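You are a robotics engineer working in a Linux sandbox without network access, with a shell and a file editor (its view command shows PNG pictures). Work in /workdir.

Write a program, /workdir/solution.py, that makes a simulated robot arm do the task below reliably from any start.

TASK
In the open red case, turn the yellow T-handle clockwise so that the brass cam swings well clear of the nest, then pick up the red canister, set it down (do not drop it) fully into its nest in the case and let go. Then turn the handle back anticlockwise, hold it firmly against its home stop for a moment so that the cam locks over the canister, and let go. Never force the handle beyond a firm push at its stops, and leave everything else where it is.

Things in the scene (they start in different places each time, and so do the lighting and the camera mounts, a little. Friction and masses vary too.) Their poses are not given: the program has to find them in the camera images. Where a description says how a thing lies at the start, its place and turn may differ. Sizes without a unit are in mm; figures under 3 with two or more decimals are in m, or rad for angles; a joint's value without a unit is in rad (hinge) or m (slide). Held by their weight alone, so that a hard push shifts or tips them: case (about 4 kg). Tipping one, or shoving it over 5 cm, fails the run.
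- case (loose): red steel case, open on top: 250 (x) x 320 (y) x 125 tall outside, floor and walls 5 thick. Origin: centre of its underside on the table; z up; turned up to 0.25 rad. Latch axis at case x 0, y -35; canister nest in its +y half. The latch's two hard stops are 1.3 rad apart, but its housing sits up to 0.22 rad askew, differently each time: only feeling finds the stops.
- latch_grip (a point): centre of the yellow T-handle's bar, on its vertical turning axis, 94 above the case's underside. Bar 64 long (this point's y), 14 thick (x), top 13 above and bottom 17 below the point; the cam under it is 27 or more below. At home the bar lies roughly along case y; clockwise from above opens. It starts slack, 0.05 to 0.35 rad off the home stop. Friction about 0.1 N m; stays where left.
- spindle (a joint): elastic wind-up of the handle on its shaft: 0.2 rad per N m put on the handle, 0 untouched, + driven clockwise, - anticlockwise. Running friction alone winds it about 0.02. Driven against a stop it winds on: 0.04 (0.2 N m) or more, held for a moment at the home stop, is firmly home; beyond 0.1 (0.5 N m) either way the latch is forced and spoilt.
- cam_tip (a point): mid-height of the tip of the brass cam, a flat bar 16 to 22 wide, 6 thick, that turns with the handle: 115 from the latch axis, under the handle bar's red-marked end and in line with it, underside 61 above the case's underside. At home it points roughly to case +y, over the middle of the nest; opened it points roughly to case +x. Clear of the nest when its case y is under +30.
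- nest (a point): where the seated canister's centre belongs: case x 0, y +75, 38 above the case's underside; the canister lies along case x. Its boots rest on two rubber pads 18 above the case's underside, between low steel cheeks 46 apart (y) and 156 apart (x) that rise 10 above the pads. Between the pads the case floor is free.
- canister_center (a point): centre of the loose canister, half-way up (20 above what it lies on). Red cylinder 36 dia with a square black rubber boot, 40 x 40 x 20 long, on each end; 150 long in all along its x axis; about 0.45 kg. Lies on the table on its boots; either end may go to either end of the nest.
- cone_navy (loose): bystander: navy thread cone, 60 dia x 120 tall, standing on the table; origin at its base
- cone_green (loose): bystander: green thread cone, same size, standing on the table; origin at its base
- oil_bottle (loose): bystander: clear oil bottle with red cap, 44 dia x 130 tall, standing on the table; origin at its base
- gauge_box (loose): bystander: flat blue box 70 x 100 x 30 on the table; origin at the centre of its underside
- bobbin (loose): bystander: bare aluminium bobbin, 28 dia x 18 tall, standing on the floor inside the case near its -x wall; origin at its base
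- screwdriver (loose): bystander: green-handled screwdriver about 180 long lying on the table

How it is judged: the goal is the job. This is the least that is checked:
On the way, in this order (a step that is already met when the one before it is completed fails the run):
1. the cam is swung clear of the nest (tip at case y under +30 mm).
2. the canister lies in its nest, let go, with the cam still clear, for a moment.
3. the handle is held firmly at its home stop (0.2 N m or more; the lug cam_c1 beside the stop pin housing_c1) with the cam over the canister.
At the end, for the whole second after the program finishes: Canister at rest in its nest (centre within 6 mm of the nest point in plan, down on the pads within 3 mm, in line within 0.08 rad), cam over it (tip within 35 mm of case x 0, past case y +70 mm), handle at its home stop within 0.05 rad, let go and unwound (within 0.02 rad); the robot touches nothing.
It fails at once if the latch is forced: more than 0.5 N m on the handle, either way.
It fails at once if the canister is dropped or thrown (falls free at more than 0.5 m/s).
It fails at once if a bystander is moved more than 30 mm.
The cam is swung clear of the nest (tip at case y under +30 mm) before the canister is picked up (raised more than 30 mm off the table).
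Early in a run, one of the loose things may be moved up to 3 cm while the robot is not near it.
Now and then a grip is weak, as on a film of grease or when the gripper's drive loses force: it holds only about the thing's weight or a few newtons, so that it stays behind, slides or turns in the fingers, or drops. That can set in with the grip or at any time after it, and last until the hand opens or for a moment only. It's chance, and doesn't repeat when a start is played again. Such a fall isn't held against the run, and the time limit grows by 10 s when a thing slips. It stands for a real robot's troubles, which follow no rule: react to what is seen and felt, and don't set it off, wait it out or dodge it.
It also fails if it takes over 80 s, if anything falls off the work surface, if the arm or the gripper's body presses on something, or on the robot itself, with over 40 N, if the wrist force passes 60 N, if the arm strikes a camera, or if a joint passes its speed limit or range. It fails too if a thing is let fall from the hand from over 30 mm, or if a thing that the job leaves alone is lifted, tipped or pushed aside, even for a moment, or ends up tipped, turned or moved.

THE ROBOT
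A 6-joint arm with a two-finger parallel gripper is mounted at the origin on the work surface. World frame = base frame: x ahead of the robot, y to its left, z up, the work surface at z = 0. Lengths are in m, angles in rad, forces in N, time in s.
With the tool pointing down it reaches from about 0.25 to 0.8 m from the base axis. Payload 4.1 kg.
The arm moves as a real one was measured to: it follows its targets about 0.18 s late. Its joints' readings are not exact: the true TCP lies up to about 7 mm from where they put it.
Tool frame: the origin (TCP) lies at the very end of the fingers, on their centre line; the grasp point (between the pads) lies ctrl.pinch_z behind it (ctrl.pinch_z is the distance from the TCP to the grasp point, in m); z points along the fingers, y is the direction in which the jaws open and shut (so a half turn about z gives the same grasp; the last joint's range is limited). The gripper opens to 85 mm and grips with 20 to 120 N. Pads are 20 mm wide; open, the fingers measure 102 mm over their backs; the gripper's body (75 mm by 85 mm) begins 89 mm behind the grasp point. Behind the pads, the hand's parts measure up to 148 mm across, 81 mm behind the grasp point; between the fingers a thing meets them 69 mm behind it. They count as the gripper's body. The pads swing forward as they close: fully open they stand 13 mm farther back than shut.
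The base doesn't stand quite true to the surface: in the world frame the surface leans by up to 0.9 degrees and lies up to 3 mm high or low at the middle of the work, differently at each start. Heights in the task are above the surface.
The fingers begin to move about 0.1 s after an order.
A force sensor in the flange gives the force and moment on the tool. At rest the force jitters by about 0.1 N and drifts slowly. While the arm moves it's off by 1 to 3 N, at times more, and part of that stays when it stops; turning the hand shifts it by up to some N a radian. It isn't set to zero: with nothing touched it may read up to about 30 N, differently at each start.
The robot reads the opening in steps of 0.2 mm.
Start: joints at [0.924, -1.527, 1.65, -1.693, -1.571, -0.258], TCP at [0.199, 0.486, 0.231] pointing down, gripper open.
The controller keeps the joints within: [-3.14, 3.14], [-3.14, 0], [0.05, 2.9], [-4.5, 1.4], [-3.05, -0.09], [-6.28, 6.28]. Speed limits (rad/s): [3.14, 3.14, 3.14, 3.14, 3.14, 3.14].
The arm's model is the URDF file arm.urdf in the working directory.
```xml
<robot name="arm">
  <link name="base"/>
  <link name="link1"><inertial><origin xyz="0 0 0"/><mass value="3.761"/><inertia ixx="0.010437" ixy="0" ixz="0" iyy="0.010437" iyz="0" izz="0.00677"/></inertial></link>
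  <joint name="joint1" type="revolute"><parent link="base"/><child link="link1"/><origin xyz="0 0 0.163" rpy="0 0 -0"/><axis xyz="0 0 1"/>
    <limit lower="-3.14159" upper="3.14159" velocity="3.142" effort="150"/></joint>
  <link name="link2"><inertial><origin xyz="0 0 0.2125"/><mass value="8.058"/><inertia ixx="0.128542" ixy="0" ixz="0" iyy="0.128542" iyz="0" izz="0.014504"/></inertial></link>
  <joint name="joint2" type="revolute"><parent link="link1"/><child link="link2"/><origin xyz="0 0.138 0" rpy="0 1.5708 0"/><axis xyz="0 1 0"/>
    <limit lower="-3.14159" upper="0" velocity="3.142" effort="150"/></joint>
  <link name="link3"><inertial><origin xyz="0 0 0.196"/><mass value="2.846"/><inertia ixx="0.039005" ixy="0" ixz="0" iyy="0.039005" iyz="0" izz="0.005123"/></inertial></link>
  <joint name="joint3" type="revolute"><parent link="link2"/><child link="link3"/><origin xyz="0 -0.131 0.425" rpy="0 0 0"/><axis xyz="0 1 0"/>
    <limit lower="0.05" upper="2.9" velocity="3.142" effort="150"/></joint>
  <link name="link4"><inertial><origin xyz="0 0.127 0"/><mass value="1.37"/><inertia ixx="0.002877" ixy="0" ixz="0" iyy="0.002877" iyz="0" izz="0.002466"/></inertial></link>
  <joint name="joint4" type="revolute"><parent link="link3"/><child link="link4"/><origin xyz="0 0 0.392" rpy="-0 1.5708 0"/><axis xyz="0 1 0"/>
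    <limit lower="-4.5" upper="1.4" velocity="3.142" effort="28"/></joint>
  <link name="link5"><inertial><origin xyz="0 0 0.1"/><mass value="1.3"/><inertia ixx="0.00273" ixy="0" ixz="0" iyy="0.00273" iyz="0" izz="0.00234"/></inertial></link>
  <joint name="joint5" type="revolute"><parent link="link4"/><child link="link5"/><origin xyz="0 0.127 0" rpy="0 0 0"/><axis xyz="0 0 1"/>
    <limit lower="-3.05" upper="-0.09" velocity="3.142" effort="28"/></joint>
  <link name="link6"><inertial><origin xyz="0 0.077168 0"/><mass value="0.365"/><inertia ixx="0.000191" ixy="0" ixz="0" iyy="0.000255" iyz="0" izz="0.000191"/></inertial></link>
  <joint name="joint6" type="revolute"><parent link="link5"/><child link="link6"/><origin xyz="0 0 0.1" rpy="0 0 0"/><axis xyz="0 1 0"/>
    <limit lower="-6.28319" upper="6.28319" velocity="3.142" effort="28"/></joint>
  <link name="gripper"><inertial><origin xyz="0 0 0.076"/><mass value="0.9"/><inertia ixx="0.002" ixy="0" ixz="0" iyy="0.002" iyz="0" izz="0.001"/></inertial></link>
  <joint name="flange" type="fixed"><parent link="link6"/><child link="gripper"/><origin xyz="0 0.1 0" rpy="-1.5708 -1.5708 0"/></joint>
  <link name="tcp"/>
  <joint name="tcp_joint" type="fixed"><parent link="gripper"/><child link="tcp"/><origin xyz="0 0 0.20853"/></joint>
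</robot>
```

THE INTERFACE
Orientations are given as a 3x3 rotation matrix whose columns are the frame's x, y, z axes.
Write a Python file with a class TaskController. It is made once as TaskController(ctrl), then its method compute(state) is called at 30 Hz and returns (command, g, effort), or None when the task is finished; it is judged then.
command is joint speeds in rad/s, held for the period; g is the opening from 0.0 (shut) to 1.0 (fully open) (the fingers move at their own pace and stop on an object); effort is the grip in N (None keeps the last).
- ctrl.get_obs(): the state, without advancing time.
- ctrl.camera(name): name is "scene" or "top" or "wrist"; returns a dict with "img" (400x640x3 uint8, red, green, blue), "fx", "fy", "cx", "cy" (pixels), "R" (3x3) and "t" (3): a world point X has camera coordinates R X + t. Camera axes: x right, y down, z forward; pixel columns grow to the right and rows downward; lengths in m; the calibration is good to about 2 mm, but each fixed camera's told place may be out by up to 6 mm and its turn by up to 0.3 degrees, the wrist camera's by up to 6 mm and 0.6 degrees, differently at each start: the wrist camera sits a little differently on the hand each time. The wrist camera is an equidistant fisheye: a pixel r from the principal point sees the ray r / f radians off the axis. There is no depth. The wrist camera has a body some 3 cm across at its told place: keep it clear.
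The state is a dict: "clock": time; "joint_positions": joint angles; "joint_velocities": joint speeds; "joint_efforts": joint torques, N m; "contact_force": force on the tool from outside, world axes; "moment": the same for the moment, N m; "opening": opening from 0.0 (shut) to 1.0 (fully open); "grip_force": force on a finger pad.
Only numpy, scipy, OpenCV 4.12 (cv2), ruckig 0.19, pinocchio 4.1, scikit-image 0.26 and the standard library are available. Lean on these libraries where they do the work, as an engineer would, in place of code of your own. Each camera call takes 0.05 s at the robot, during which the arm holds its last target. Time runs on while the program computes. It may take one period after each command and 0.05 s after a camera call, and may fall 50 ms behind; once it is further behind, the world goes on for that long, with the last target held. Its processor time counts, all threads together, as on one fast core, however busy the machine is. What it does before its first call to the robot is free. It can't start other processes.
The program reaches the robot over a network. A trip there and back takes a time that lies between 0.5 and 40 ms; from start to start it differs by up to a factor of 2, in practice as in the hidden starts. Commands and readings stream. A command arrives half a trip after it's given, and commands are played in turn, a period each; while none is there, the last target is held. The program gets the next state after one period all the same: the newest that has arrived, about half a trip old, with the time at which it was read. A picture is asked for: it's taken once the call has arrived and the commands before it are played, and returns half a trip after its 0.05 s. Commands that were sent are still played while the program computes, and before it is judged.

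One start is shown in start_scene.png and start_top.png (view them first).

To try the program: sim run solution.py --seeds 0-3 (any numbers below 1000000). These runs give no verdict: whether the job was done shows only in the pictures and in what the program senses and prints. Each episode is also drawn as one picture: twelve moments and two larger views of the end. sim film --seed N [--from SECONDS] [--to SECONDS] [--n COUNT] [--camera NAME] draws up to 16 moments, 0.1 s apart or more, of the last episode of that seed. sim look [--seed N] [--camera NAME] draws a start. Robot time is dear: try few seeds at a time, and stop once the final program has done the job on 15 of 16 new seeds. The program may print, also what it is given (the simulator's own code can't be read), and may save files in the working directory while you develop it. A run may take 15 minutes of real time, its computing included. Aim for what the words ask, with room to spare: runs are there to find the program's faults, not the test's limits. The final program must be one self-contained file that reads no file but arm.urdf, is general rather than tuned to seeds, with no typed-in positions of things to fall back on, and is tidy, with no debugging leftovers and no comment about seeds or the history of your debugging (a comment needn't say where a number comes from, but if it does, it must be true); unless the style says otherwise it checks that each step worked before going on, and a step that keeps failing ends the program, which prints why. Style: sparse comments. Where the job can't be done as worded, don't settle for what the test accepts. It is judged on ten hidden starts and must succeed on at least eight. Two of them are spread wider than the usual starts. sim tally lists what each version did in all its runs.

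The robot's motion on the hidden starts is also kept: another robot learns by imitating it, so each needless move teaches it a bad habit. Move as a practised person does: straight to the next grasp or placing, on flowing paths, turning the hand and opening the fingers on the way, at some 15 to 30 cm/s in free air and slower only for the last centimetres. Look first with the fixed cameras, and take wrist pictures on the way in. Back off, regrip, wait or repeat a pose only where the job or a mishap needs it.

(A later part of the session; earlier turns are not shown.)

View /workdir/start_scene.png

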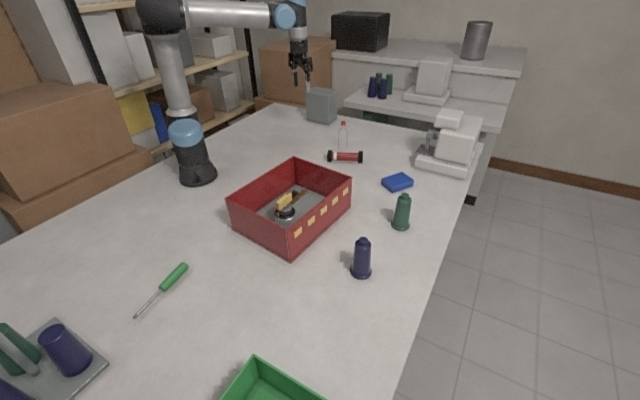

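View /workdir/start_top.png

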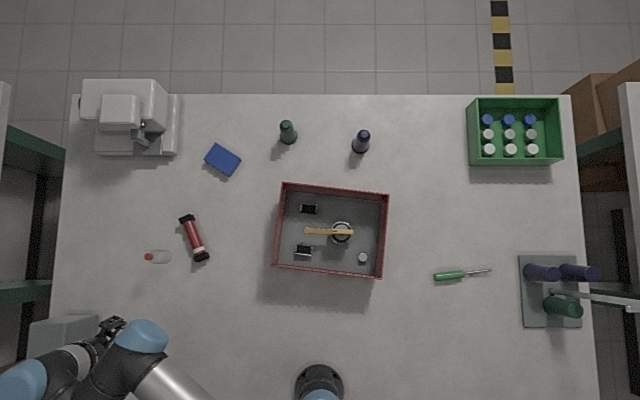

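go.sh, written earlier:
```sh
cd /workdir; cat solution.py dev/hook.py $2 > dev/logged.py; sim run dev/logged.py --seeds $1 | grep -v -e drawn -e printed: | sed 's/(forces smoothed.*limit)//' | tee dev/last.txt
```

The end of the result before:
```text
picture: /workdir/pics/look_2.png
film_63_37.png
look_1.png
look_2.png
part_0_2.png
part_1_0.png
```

```bash
cd /workdir; L=""; for s in $(seq 200 219); do L="$L $(sim look --seed $s --camera top | awk '{print $2}')"; done; python - $L <<'E'
import sys,cv2,numpy as np
ims=[cv2.resize(cv2.imread(p),(480,300),interpolation=cv2.INTER_AREA) for p in sys.argv[1:]]
cv2.imwrite('dev/starts.png',np.vstack([np.hstack(ims[i:i+4]) for i in range(0,20,4)]))
E
```

View /workdir/dev/starts.png

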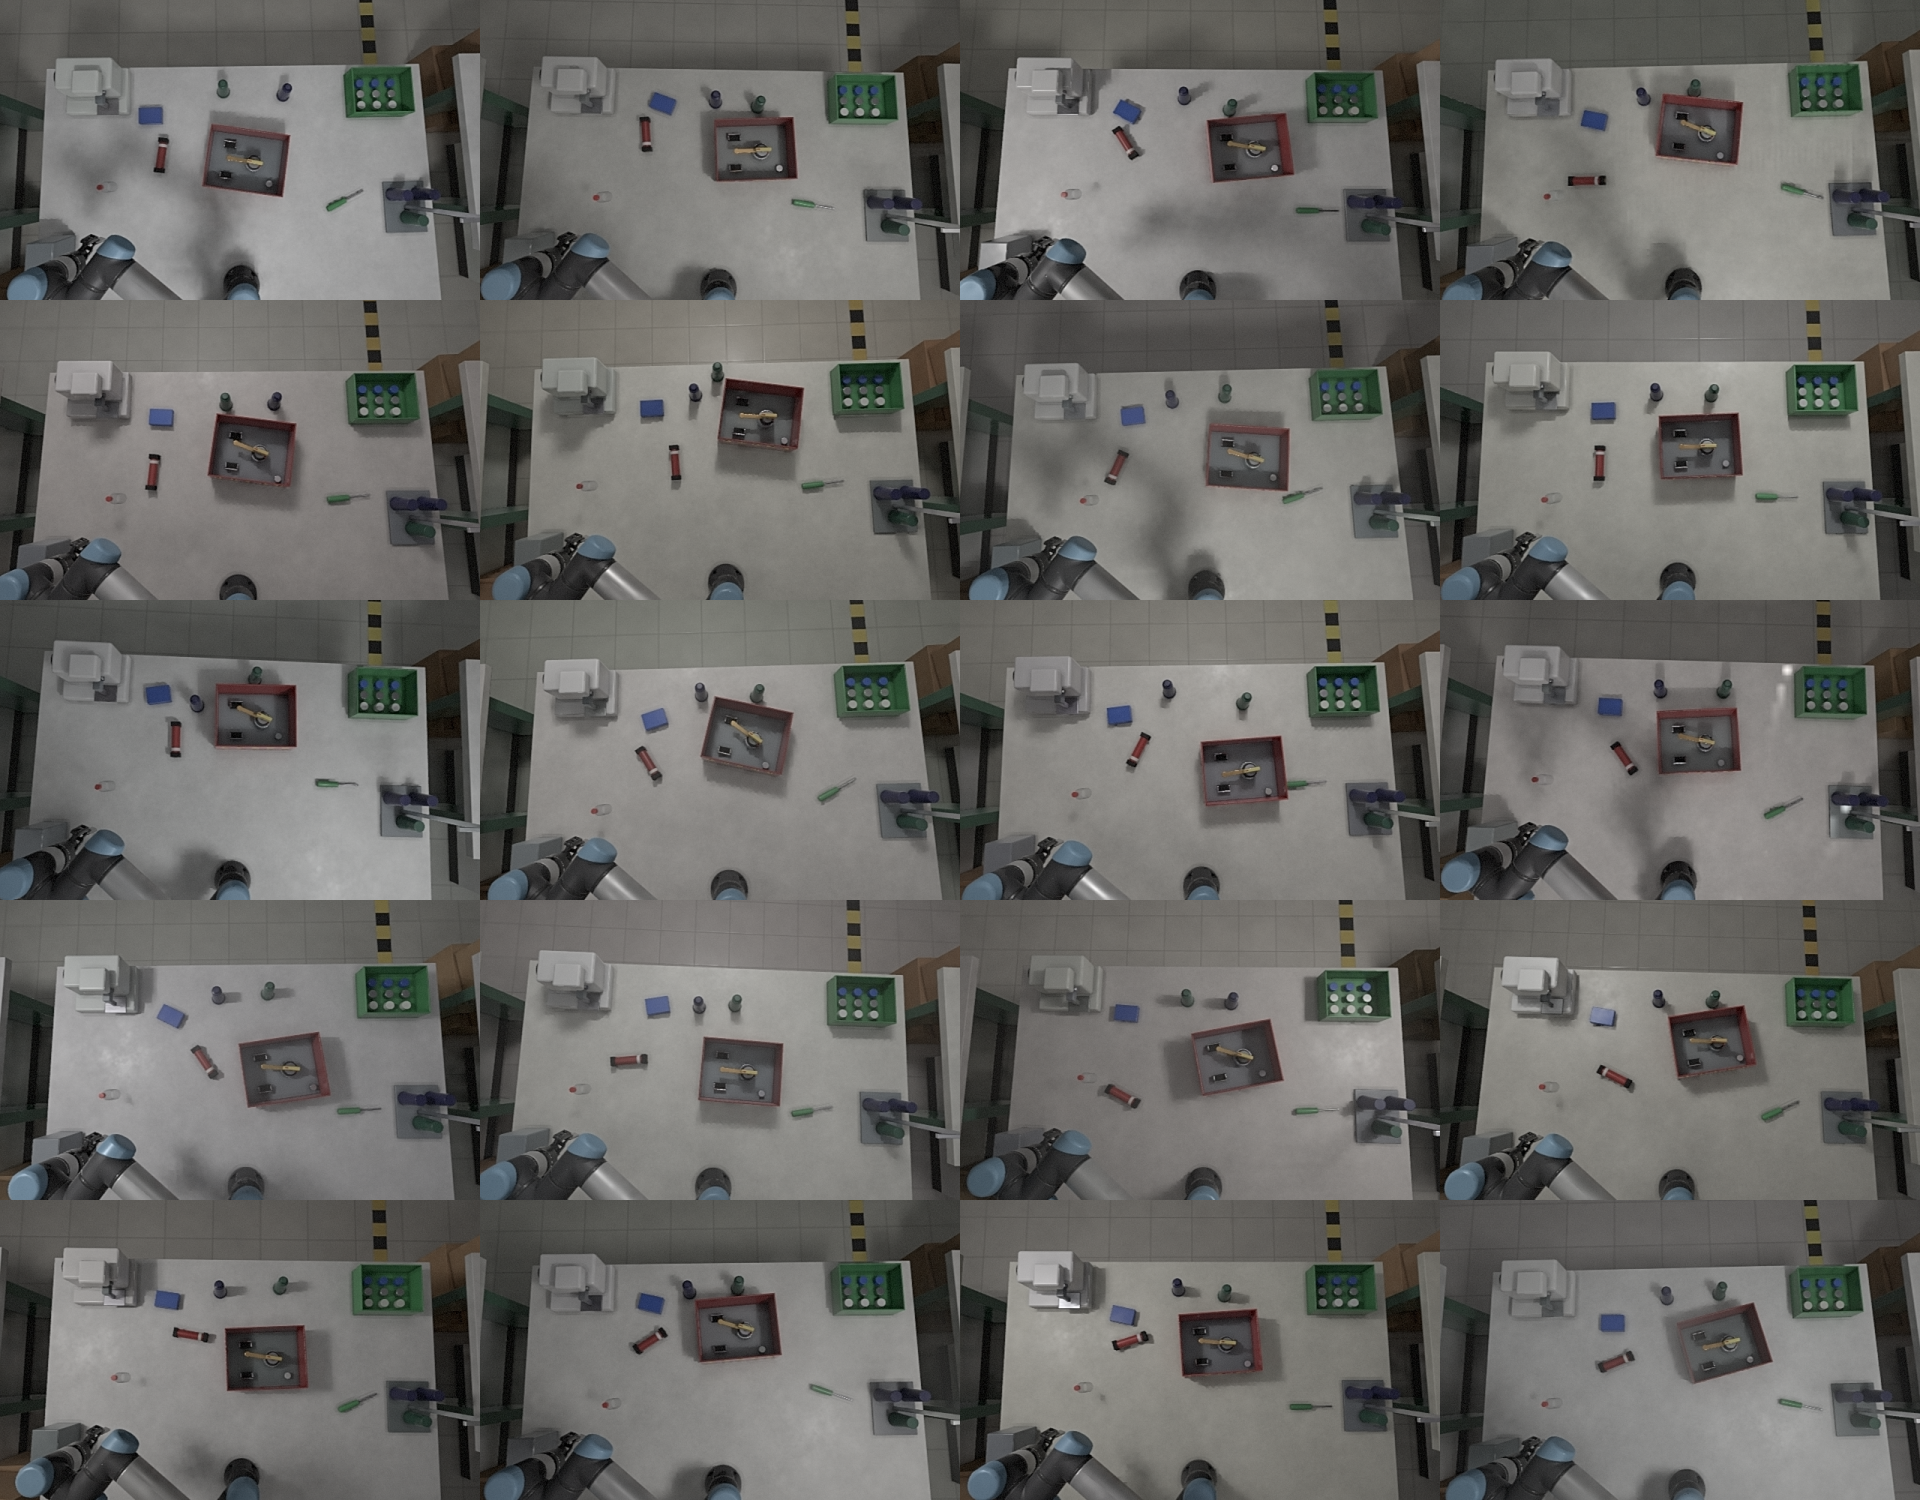

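```bash
cd /workdir; bash dev/go.sh 208,205,202 && python dev/sm.py
```

```text
seed 208: ran (24.85 s)
  peaks : {'wrist_N': 11.85, 'joint_speed': 0.35}
    log r735912
    23.5 Done: the canister is seated and the latch is home.
seed 205: ran (26.12 s)
  peaks : {'wrist_N': 15.53, 'joint_speed': 0.35}
    log r286569
    24.8 Done: the canister is seated and the latch is home.
seed 202: ran (26.79 s)
  peaks : {'wrist_N': 12.84, 'joint_speed': 0.35}
    log r252152
    25.5 Done: the canister is seated and the latch is home.
3 run
r735912 T 23.5 cpu 0.030 open peak 0.31 t>.25 0.2 dur 2.2 lock peak 0.30 t>.25 1.0 dur 3.4 touch [-0.33  0.13 -0.65] F 15 held [ 0.6 -0.   9.4] 0.95
  ang 0.38 open 1.36 end 0.06
r286569 T 24.8 cpu 0.036 open peak 0.29 t>.25 0.2 dur 2.4 lock peak 0.30 t>.25 1.0 dur 3.5 touch [-0.19 -0.12  0.21] F 16 held [ 1.  -0.2 10.3] 0.67
  ang -0.08 open 1.10 end -0.21
r252152 T 25.5 cpu 0.026 open peak 0.28 t>.25 0.2 dur 2.2 lock peak 0.30 t>.25 1.0 dur 3.4 touch [-0.3  -0.05 -1.02] F 17 held [0.7 0.5 9.5] 0.64
  ang 0.26 open 1.26 end -0.05
```

```bash
cd /workdir; md5sum solution.py; sim run solution.py --seeds 100-107
```

```text
daf863b2cde7a8c7720ba0441bb9f98d  solution.py
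seed 100: ran (25.02 s)
  peaks (forces smoothed over 0.04 s; joint_speed as a share of its limit): {'wrist_N': 18.68, 'joint_speed': 0.36}
  printed:
    Done: the canister is seated and the latch is home.
seed 101: ran (27.98 s)
  peaks (forces smoothed over 0.04 s; joint_speed as a share of its limit): {'wrist_N': 14.34, 'joint_speed': 0.4}
  printed:
    Done: the canister is seated and the latch is home.
seed 102: ran (25.51 s, 0.08 s of it while the program computed)
  peaks (forces smoothed over 0.04 s; joint_speed as a share of its limit): {'wrist_N': 13.33, 'joint_speed': 0.35}
  printed:
    Done: the canister is seated and the latch is home.
seed 103: ran (26.77 s)
  peaks (forces smoothed over 0.04 s; joint_speed as a share of its limit): {'wrist_N': 12.15, 'joint_speed': 0.35}
  printed:
    Done: the canister is seated and the latch is home.
seed 104: ran (24.69 s)
  peaks (forces smoothed over 0.04 s; joint_speed as a share of its limit): {'wrist_N': 21.11, 'joint_speed': 0.35}
  printed:
    Done: the canister is seated and the latch is home.
seed 105: ran (25.88 s)
  peaks (forces smoothed over 0.04 s; joint_speed as a share of its limit): {'wrist_N': 14.82, 'joint_speed': 0.35}
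  printed:
    Done: the canister is seated and the latch is home.
seed 106: ran (25.58 s)
  peaks (forces smoothed over 0.04 s; joint_speed as a share of its limit): {'wrist_N': 15.79, 'joint_speed': 0.38}
  printed:
    Done: the canister is seated and the latch is home.
seed 107: ran (26.46 s)
  peaks (forces smoothed over 0.04 s; joint_speed as a share of its limit): {'wrist_N': 18.63, 'joint_speed': 0.35}
  printed:
    Done: the canister is seated and the latch is home.
seed 100 drawn, picture: /workdir/pics/film_74_100.png
seed 101 drawn, picture: /workdir/pics/film_74_101.png
seed 102 drawn, picture: /workdir/pics/film_74_102.png
seed 103 drawn, picture: /workdir/pics/film_74_103.png
seed 104 drawn, picture: /workdir/pics/film_74_104.png
seed 105 drawn, picture: /workdir/pics/film_74_105.png
seed 106 drawn, picture: /workdir/pics/film_74_106.png
seed 107 drawn, picture: /workdir/pics/film_74_107.png
8 run
```

```bash
cd /workdir; sim run solution.py --seeds 108-115 | sed 's/(forces smoothed.*limit)//'
```

View /workdir/pics/film_74_101.png

```text
seed 108: ran (24.75 s)
  peaks : {'wrist_N': 16.95, 'joint_speed': 0.35}
  printed:
    Done: the canister is seated and the latch is home.
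seed 109: ran (25.72 s)
  peaks : {'wrist_N': 19.39, 'joint_speed': 0.35}
  printed:
    Done: the canister is seated and the latch is home.
seed 110: ran (25.97 s)
  peaks : {'wrist_N': 13.18, 'joint_speed': 0.35}
  printed:
    Done: the canister is seated and the latch is home.
seed 111: ran (26.36 s)
  peaks : {'wrist_N': 18.23, 'joint_speed': 0.35}
  printed:
    Done: the canister is seated and the latch is home.
seed 112: ran (27.15 s)
  peaks : {'wrist_N': 15.57, 'joint_speed': 0.35}
  printed:
    Done: the canister is seated and the latch is home.
seed 113: ran (29.11 s)
  peaks : {'wrist_N': 23.39, 'joint_speed': 0.35}
  printed:
    Trying again: the canister slipped from the fingers.
    Done: the canister is seated and the latch is home.
seed 114: ran (27.12 s)
  peaks : {'wrist_N': 14.51, 'joint_speed': 0.35}
  printed:
    Done: the canister is seated and the latch is home.
seed 115: ran (26.88 s, 0.1 s of it while the program computed)
  peaks : {'wrist_N': 17.98, 'joint_speed': 0.43}
  printed:
    Done: the canister is seated and the latch is home.
seed 108 drawn, picture: /workdir/pics/film_82_108.png
seed 109 drawn, picture: /workdir/pics/film_82_109.png
seed 110 drawn, picture: /workdir/pics/film_82_110.png
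seed 111 drawn, picture: /workdir/pics/film_82_111.png
seed 112 drawn, picture: /workdir/pics/film_82_112.png
seed 113 drawn, picture: /workdir/pics/film_82_113.png
seed 114 drawn, picture: /workdir/pics/film_82_114.png
seed 115 drawn, picture: /workdir/pics/film_82_115.png
8 run
```

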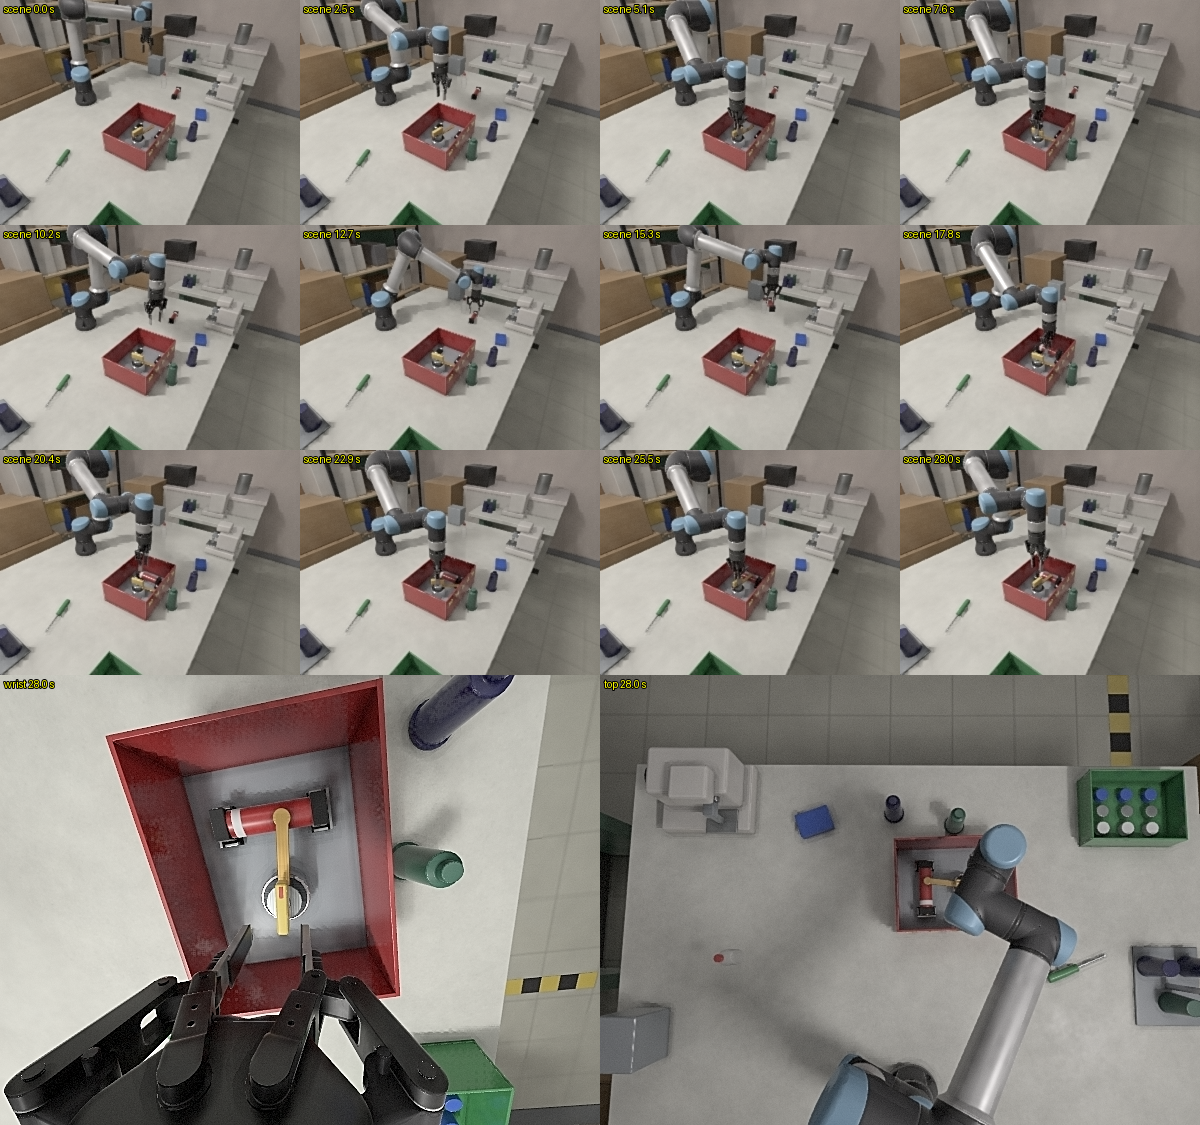

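```bash
cd /workdir; python - <<'E'
import cv2,numpy as np
ims=[]
for s in range(100,116):
    im=cv2.imread(f'pics/film_{74 if s<108 else 82}_{s}.png')[690:1020,90:510].copy();cv2.putText(im,str(s),(5,320),0,.8,(0,255,255),2);ims.append(im)
cv2.imwrite('dev/final.png',np.vstack([np.hstack(ims[i:i+4]) for i in range(0,16,4)]))
E
sim film --seed 113 --from 11.5 --to 22 --n 16 --camera wrist; sim tally; md5sum solution.py
```

View /workdir/dev/final.png

View /workdir/pics/film_82_113.png

```text
picture: /workdir/pics/part_2_113.png
version 1, dev/probe.py: 1 runs, on seeds 0; peak wrist force 0 N, highest fall 0 mm, largest shift of a thing to be left alone 0 mm
version 2, dev/probe.py: 11 runs, on seeds 1-11; peak wrist force 0 N, highest fall 0 mm, largest shift of a thing to be left alone 0 mm
version 3, dev/probe2.py: 3 runs, on seeds 0-2; peak wrist force 35 N, highest fall 2 mm, largest shift of a thing to be left alone 0 mm
version 4, dev/logged.py: 4 runs, on seeds 0-3; peak wrist force 65 N, highest fall 0 mm, largest shift of a thing to be left alone 8 mm
version 5, dev/logged.py: 8 runs, on seeds 0-7; peak wrist force 19 N, highest fall 0 mm, largest shift of a thing to be left alone 0 mm
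version 6, dev/logged.py: 12 runs, on seeds 8-19; peak wrist force 54 N, highest fall 0 mm, largest shift of a thing to be left alone 3 mm
version 7, dev/logged.py: 8 runs, on seeds 18-25; peak wrist force 30 N, highest fall 0 mm, largest shift of a thing to be left alone 4 mm
version 8, dev/logged.py: 4 runs, on seeds 26-29; peak wrist force 62 N, highest fall 126 mm, largest shift of a thing to be left alone 116 mm
version 9, dev/logged.py: 8 runs, on seeds 26-33; peak wrist force 22 N, highest fall 126 mm, largest shift of a thing to be left alone 1 mm
version 10, dev/logged.py: 4 runs, on seeds 34-37; peak wrist force 26 N, highest fall 0 mm, largest shift of a thing to be left alone 0 mm
version 11, dev/logged.py: 3 runs, on seeds 202,205,208; peak wrist force 16 N, highest fall 0 mm, largest shift of a thing to be left alone 0 mm
version 12, solution.py as it stands: 16 runs, on seeds 100-115; peak wrist force 23 N, highest fall 0 mm, largest shift of a thing to be left alone 0 mm
daf863b2cde7a8c7720ba0441bb9f98d  solution.py
```

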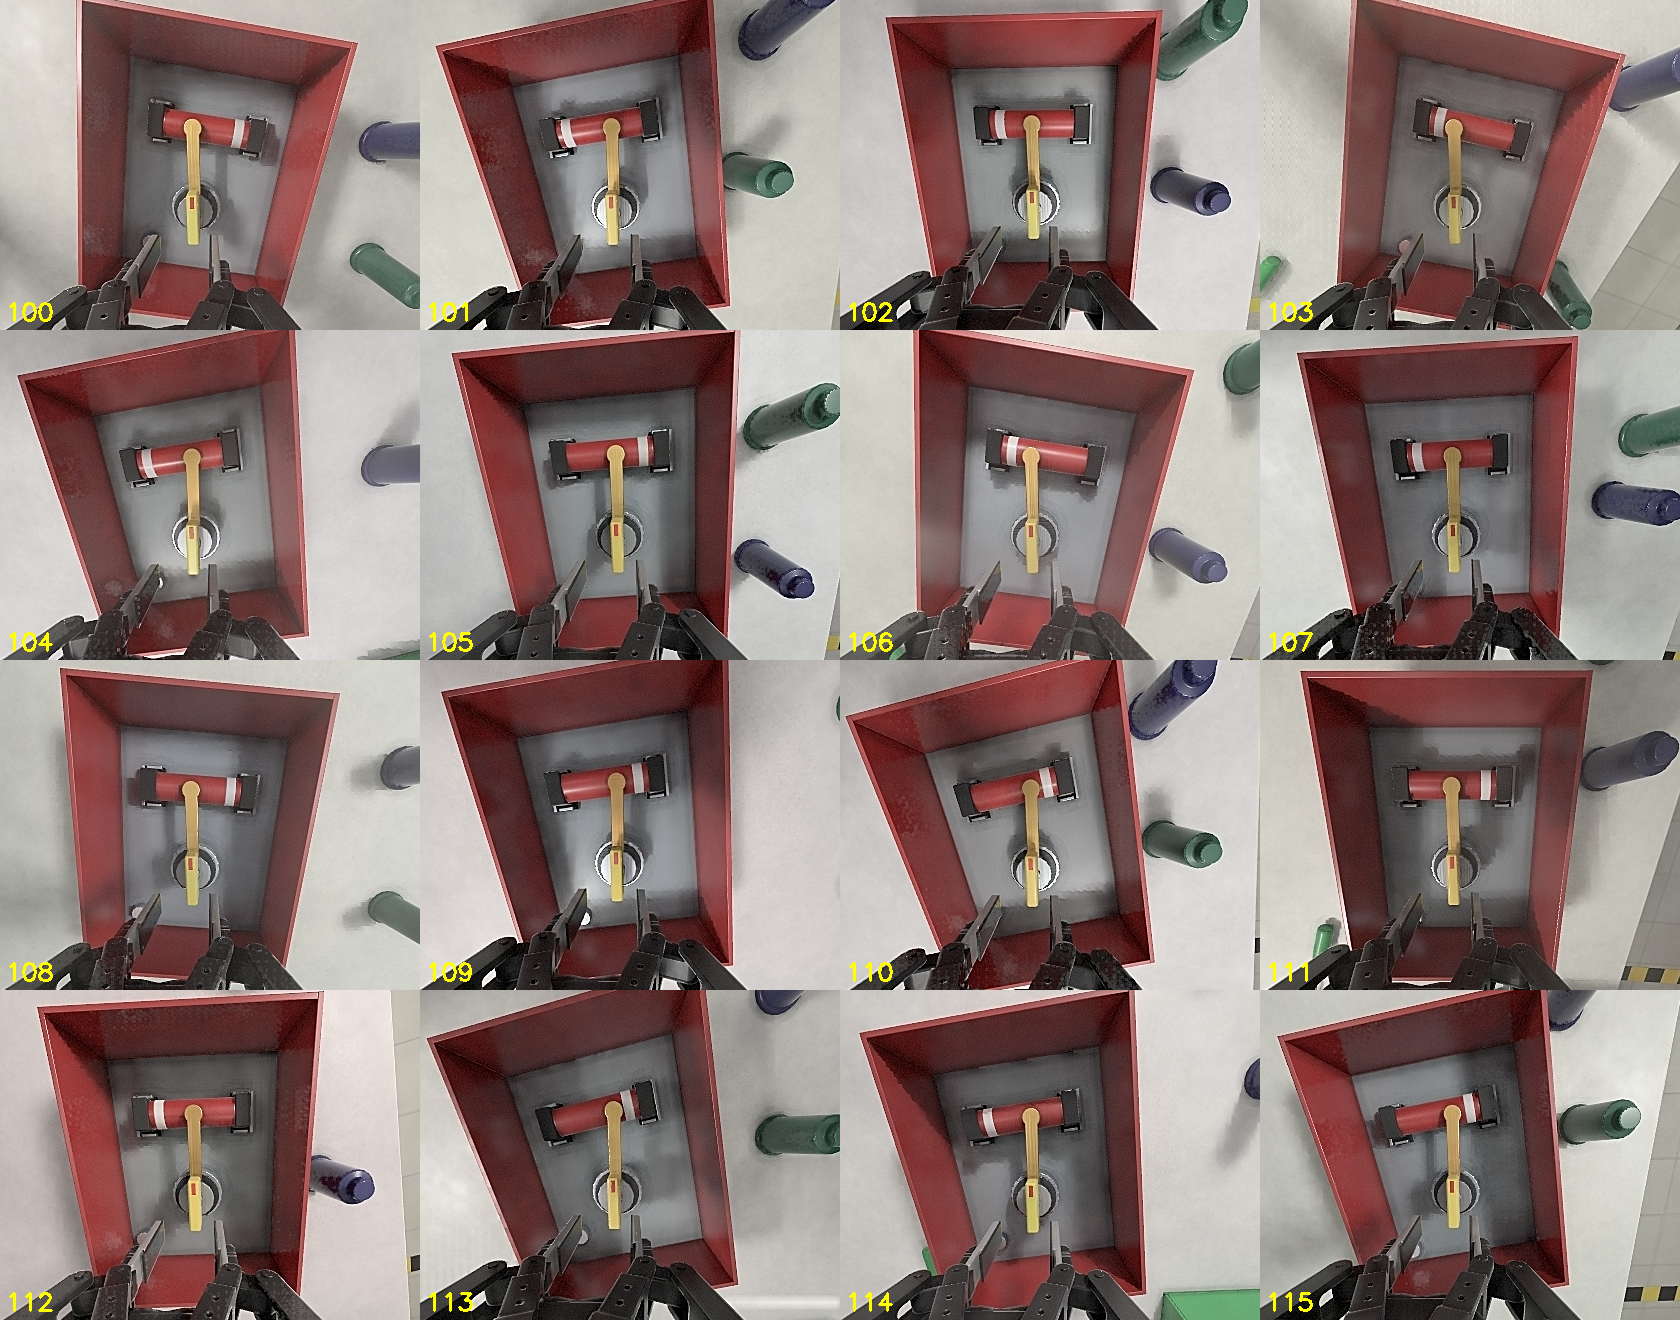

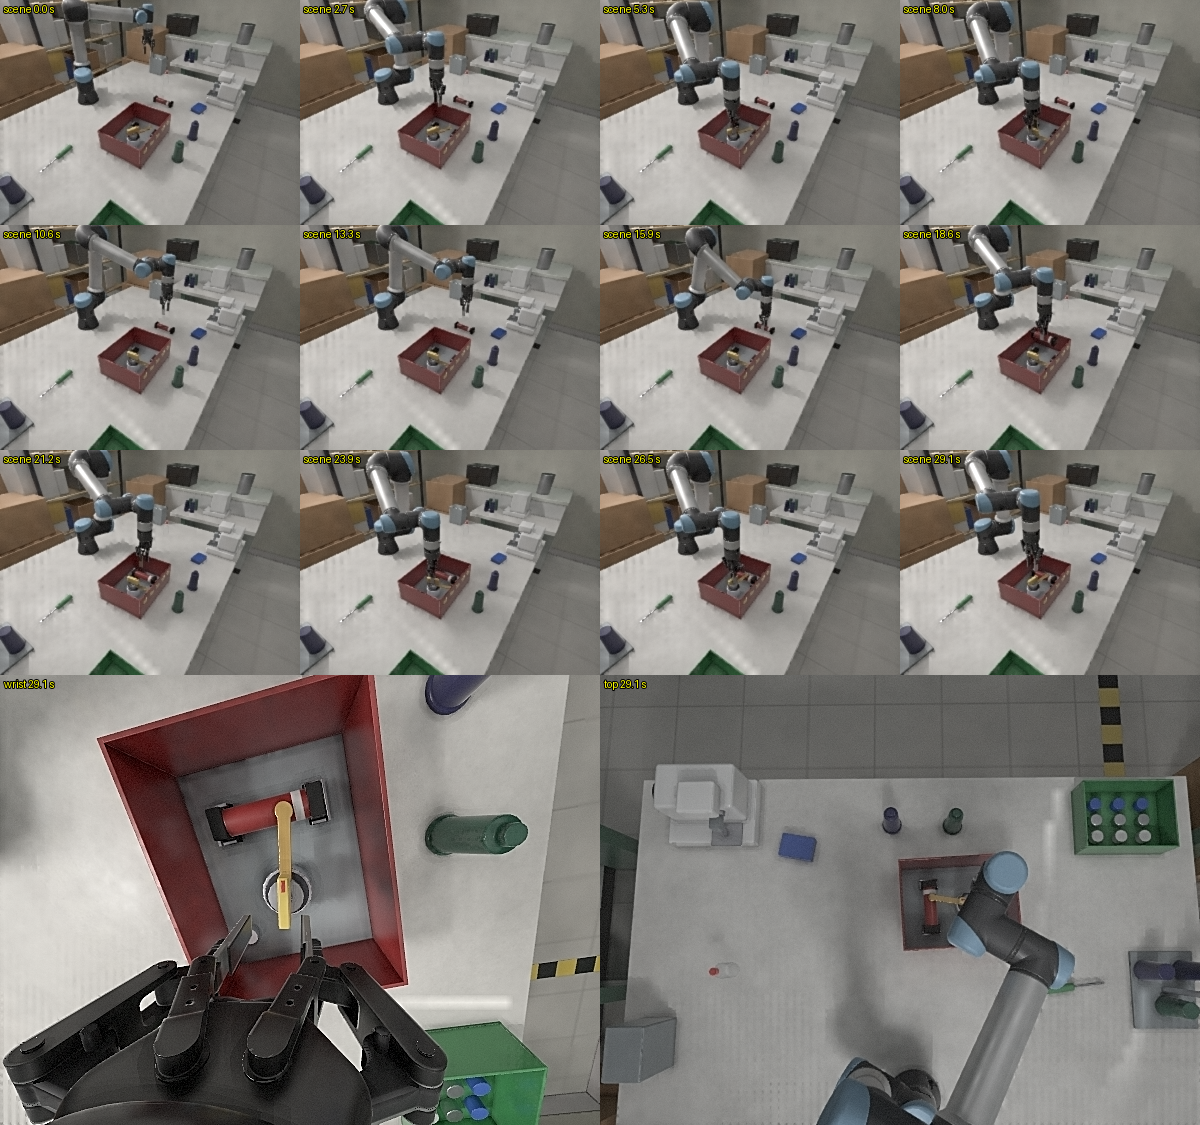

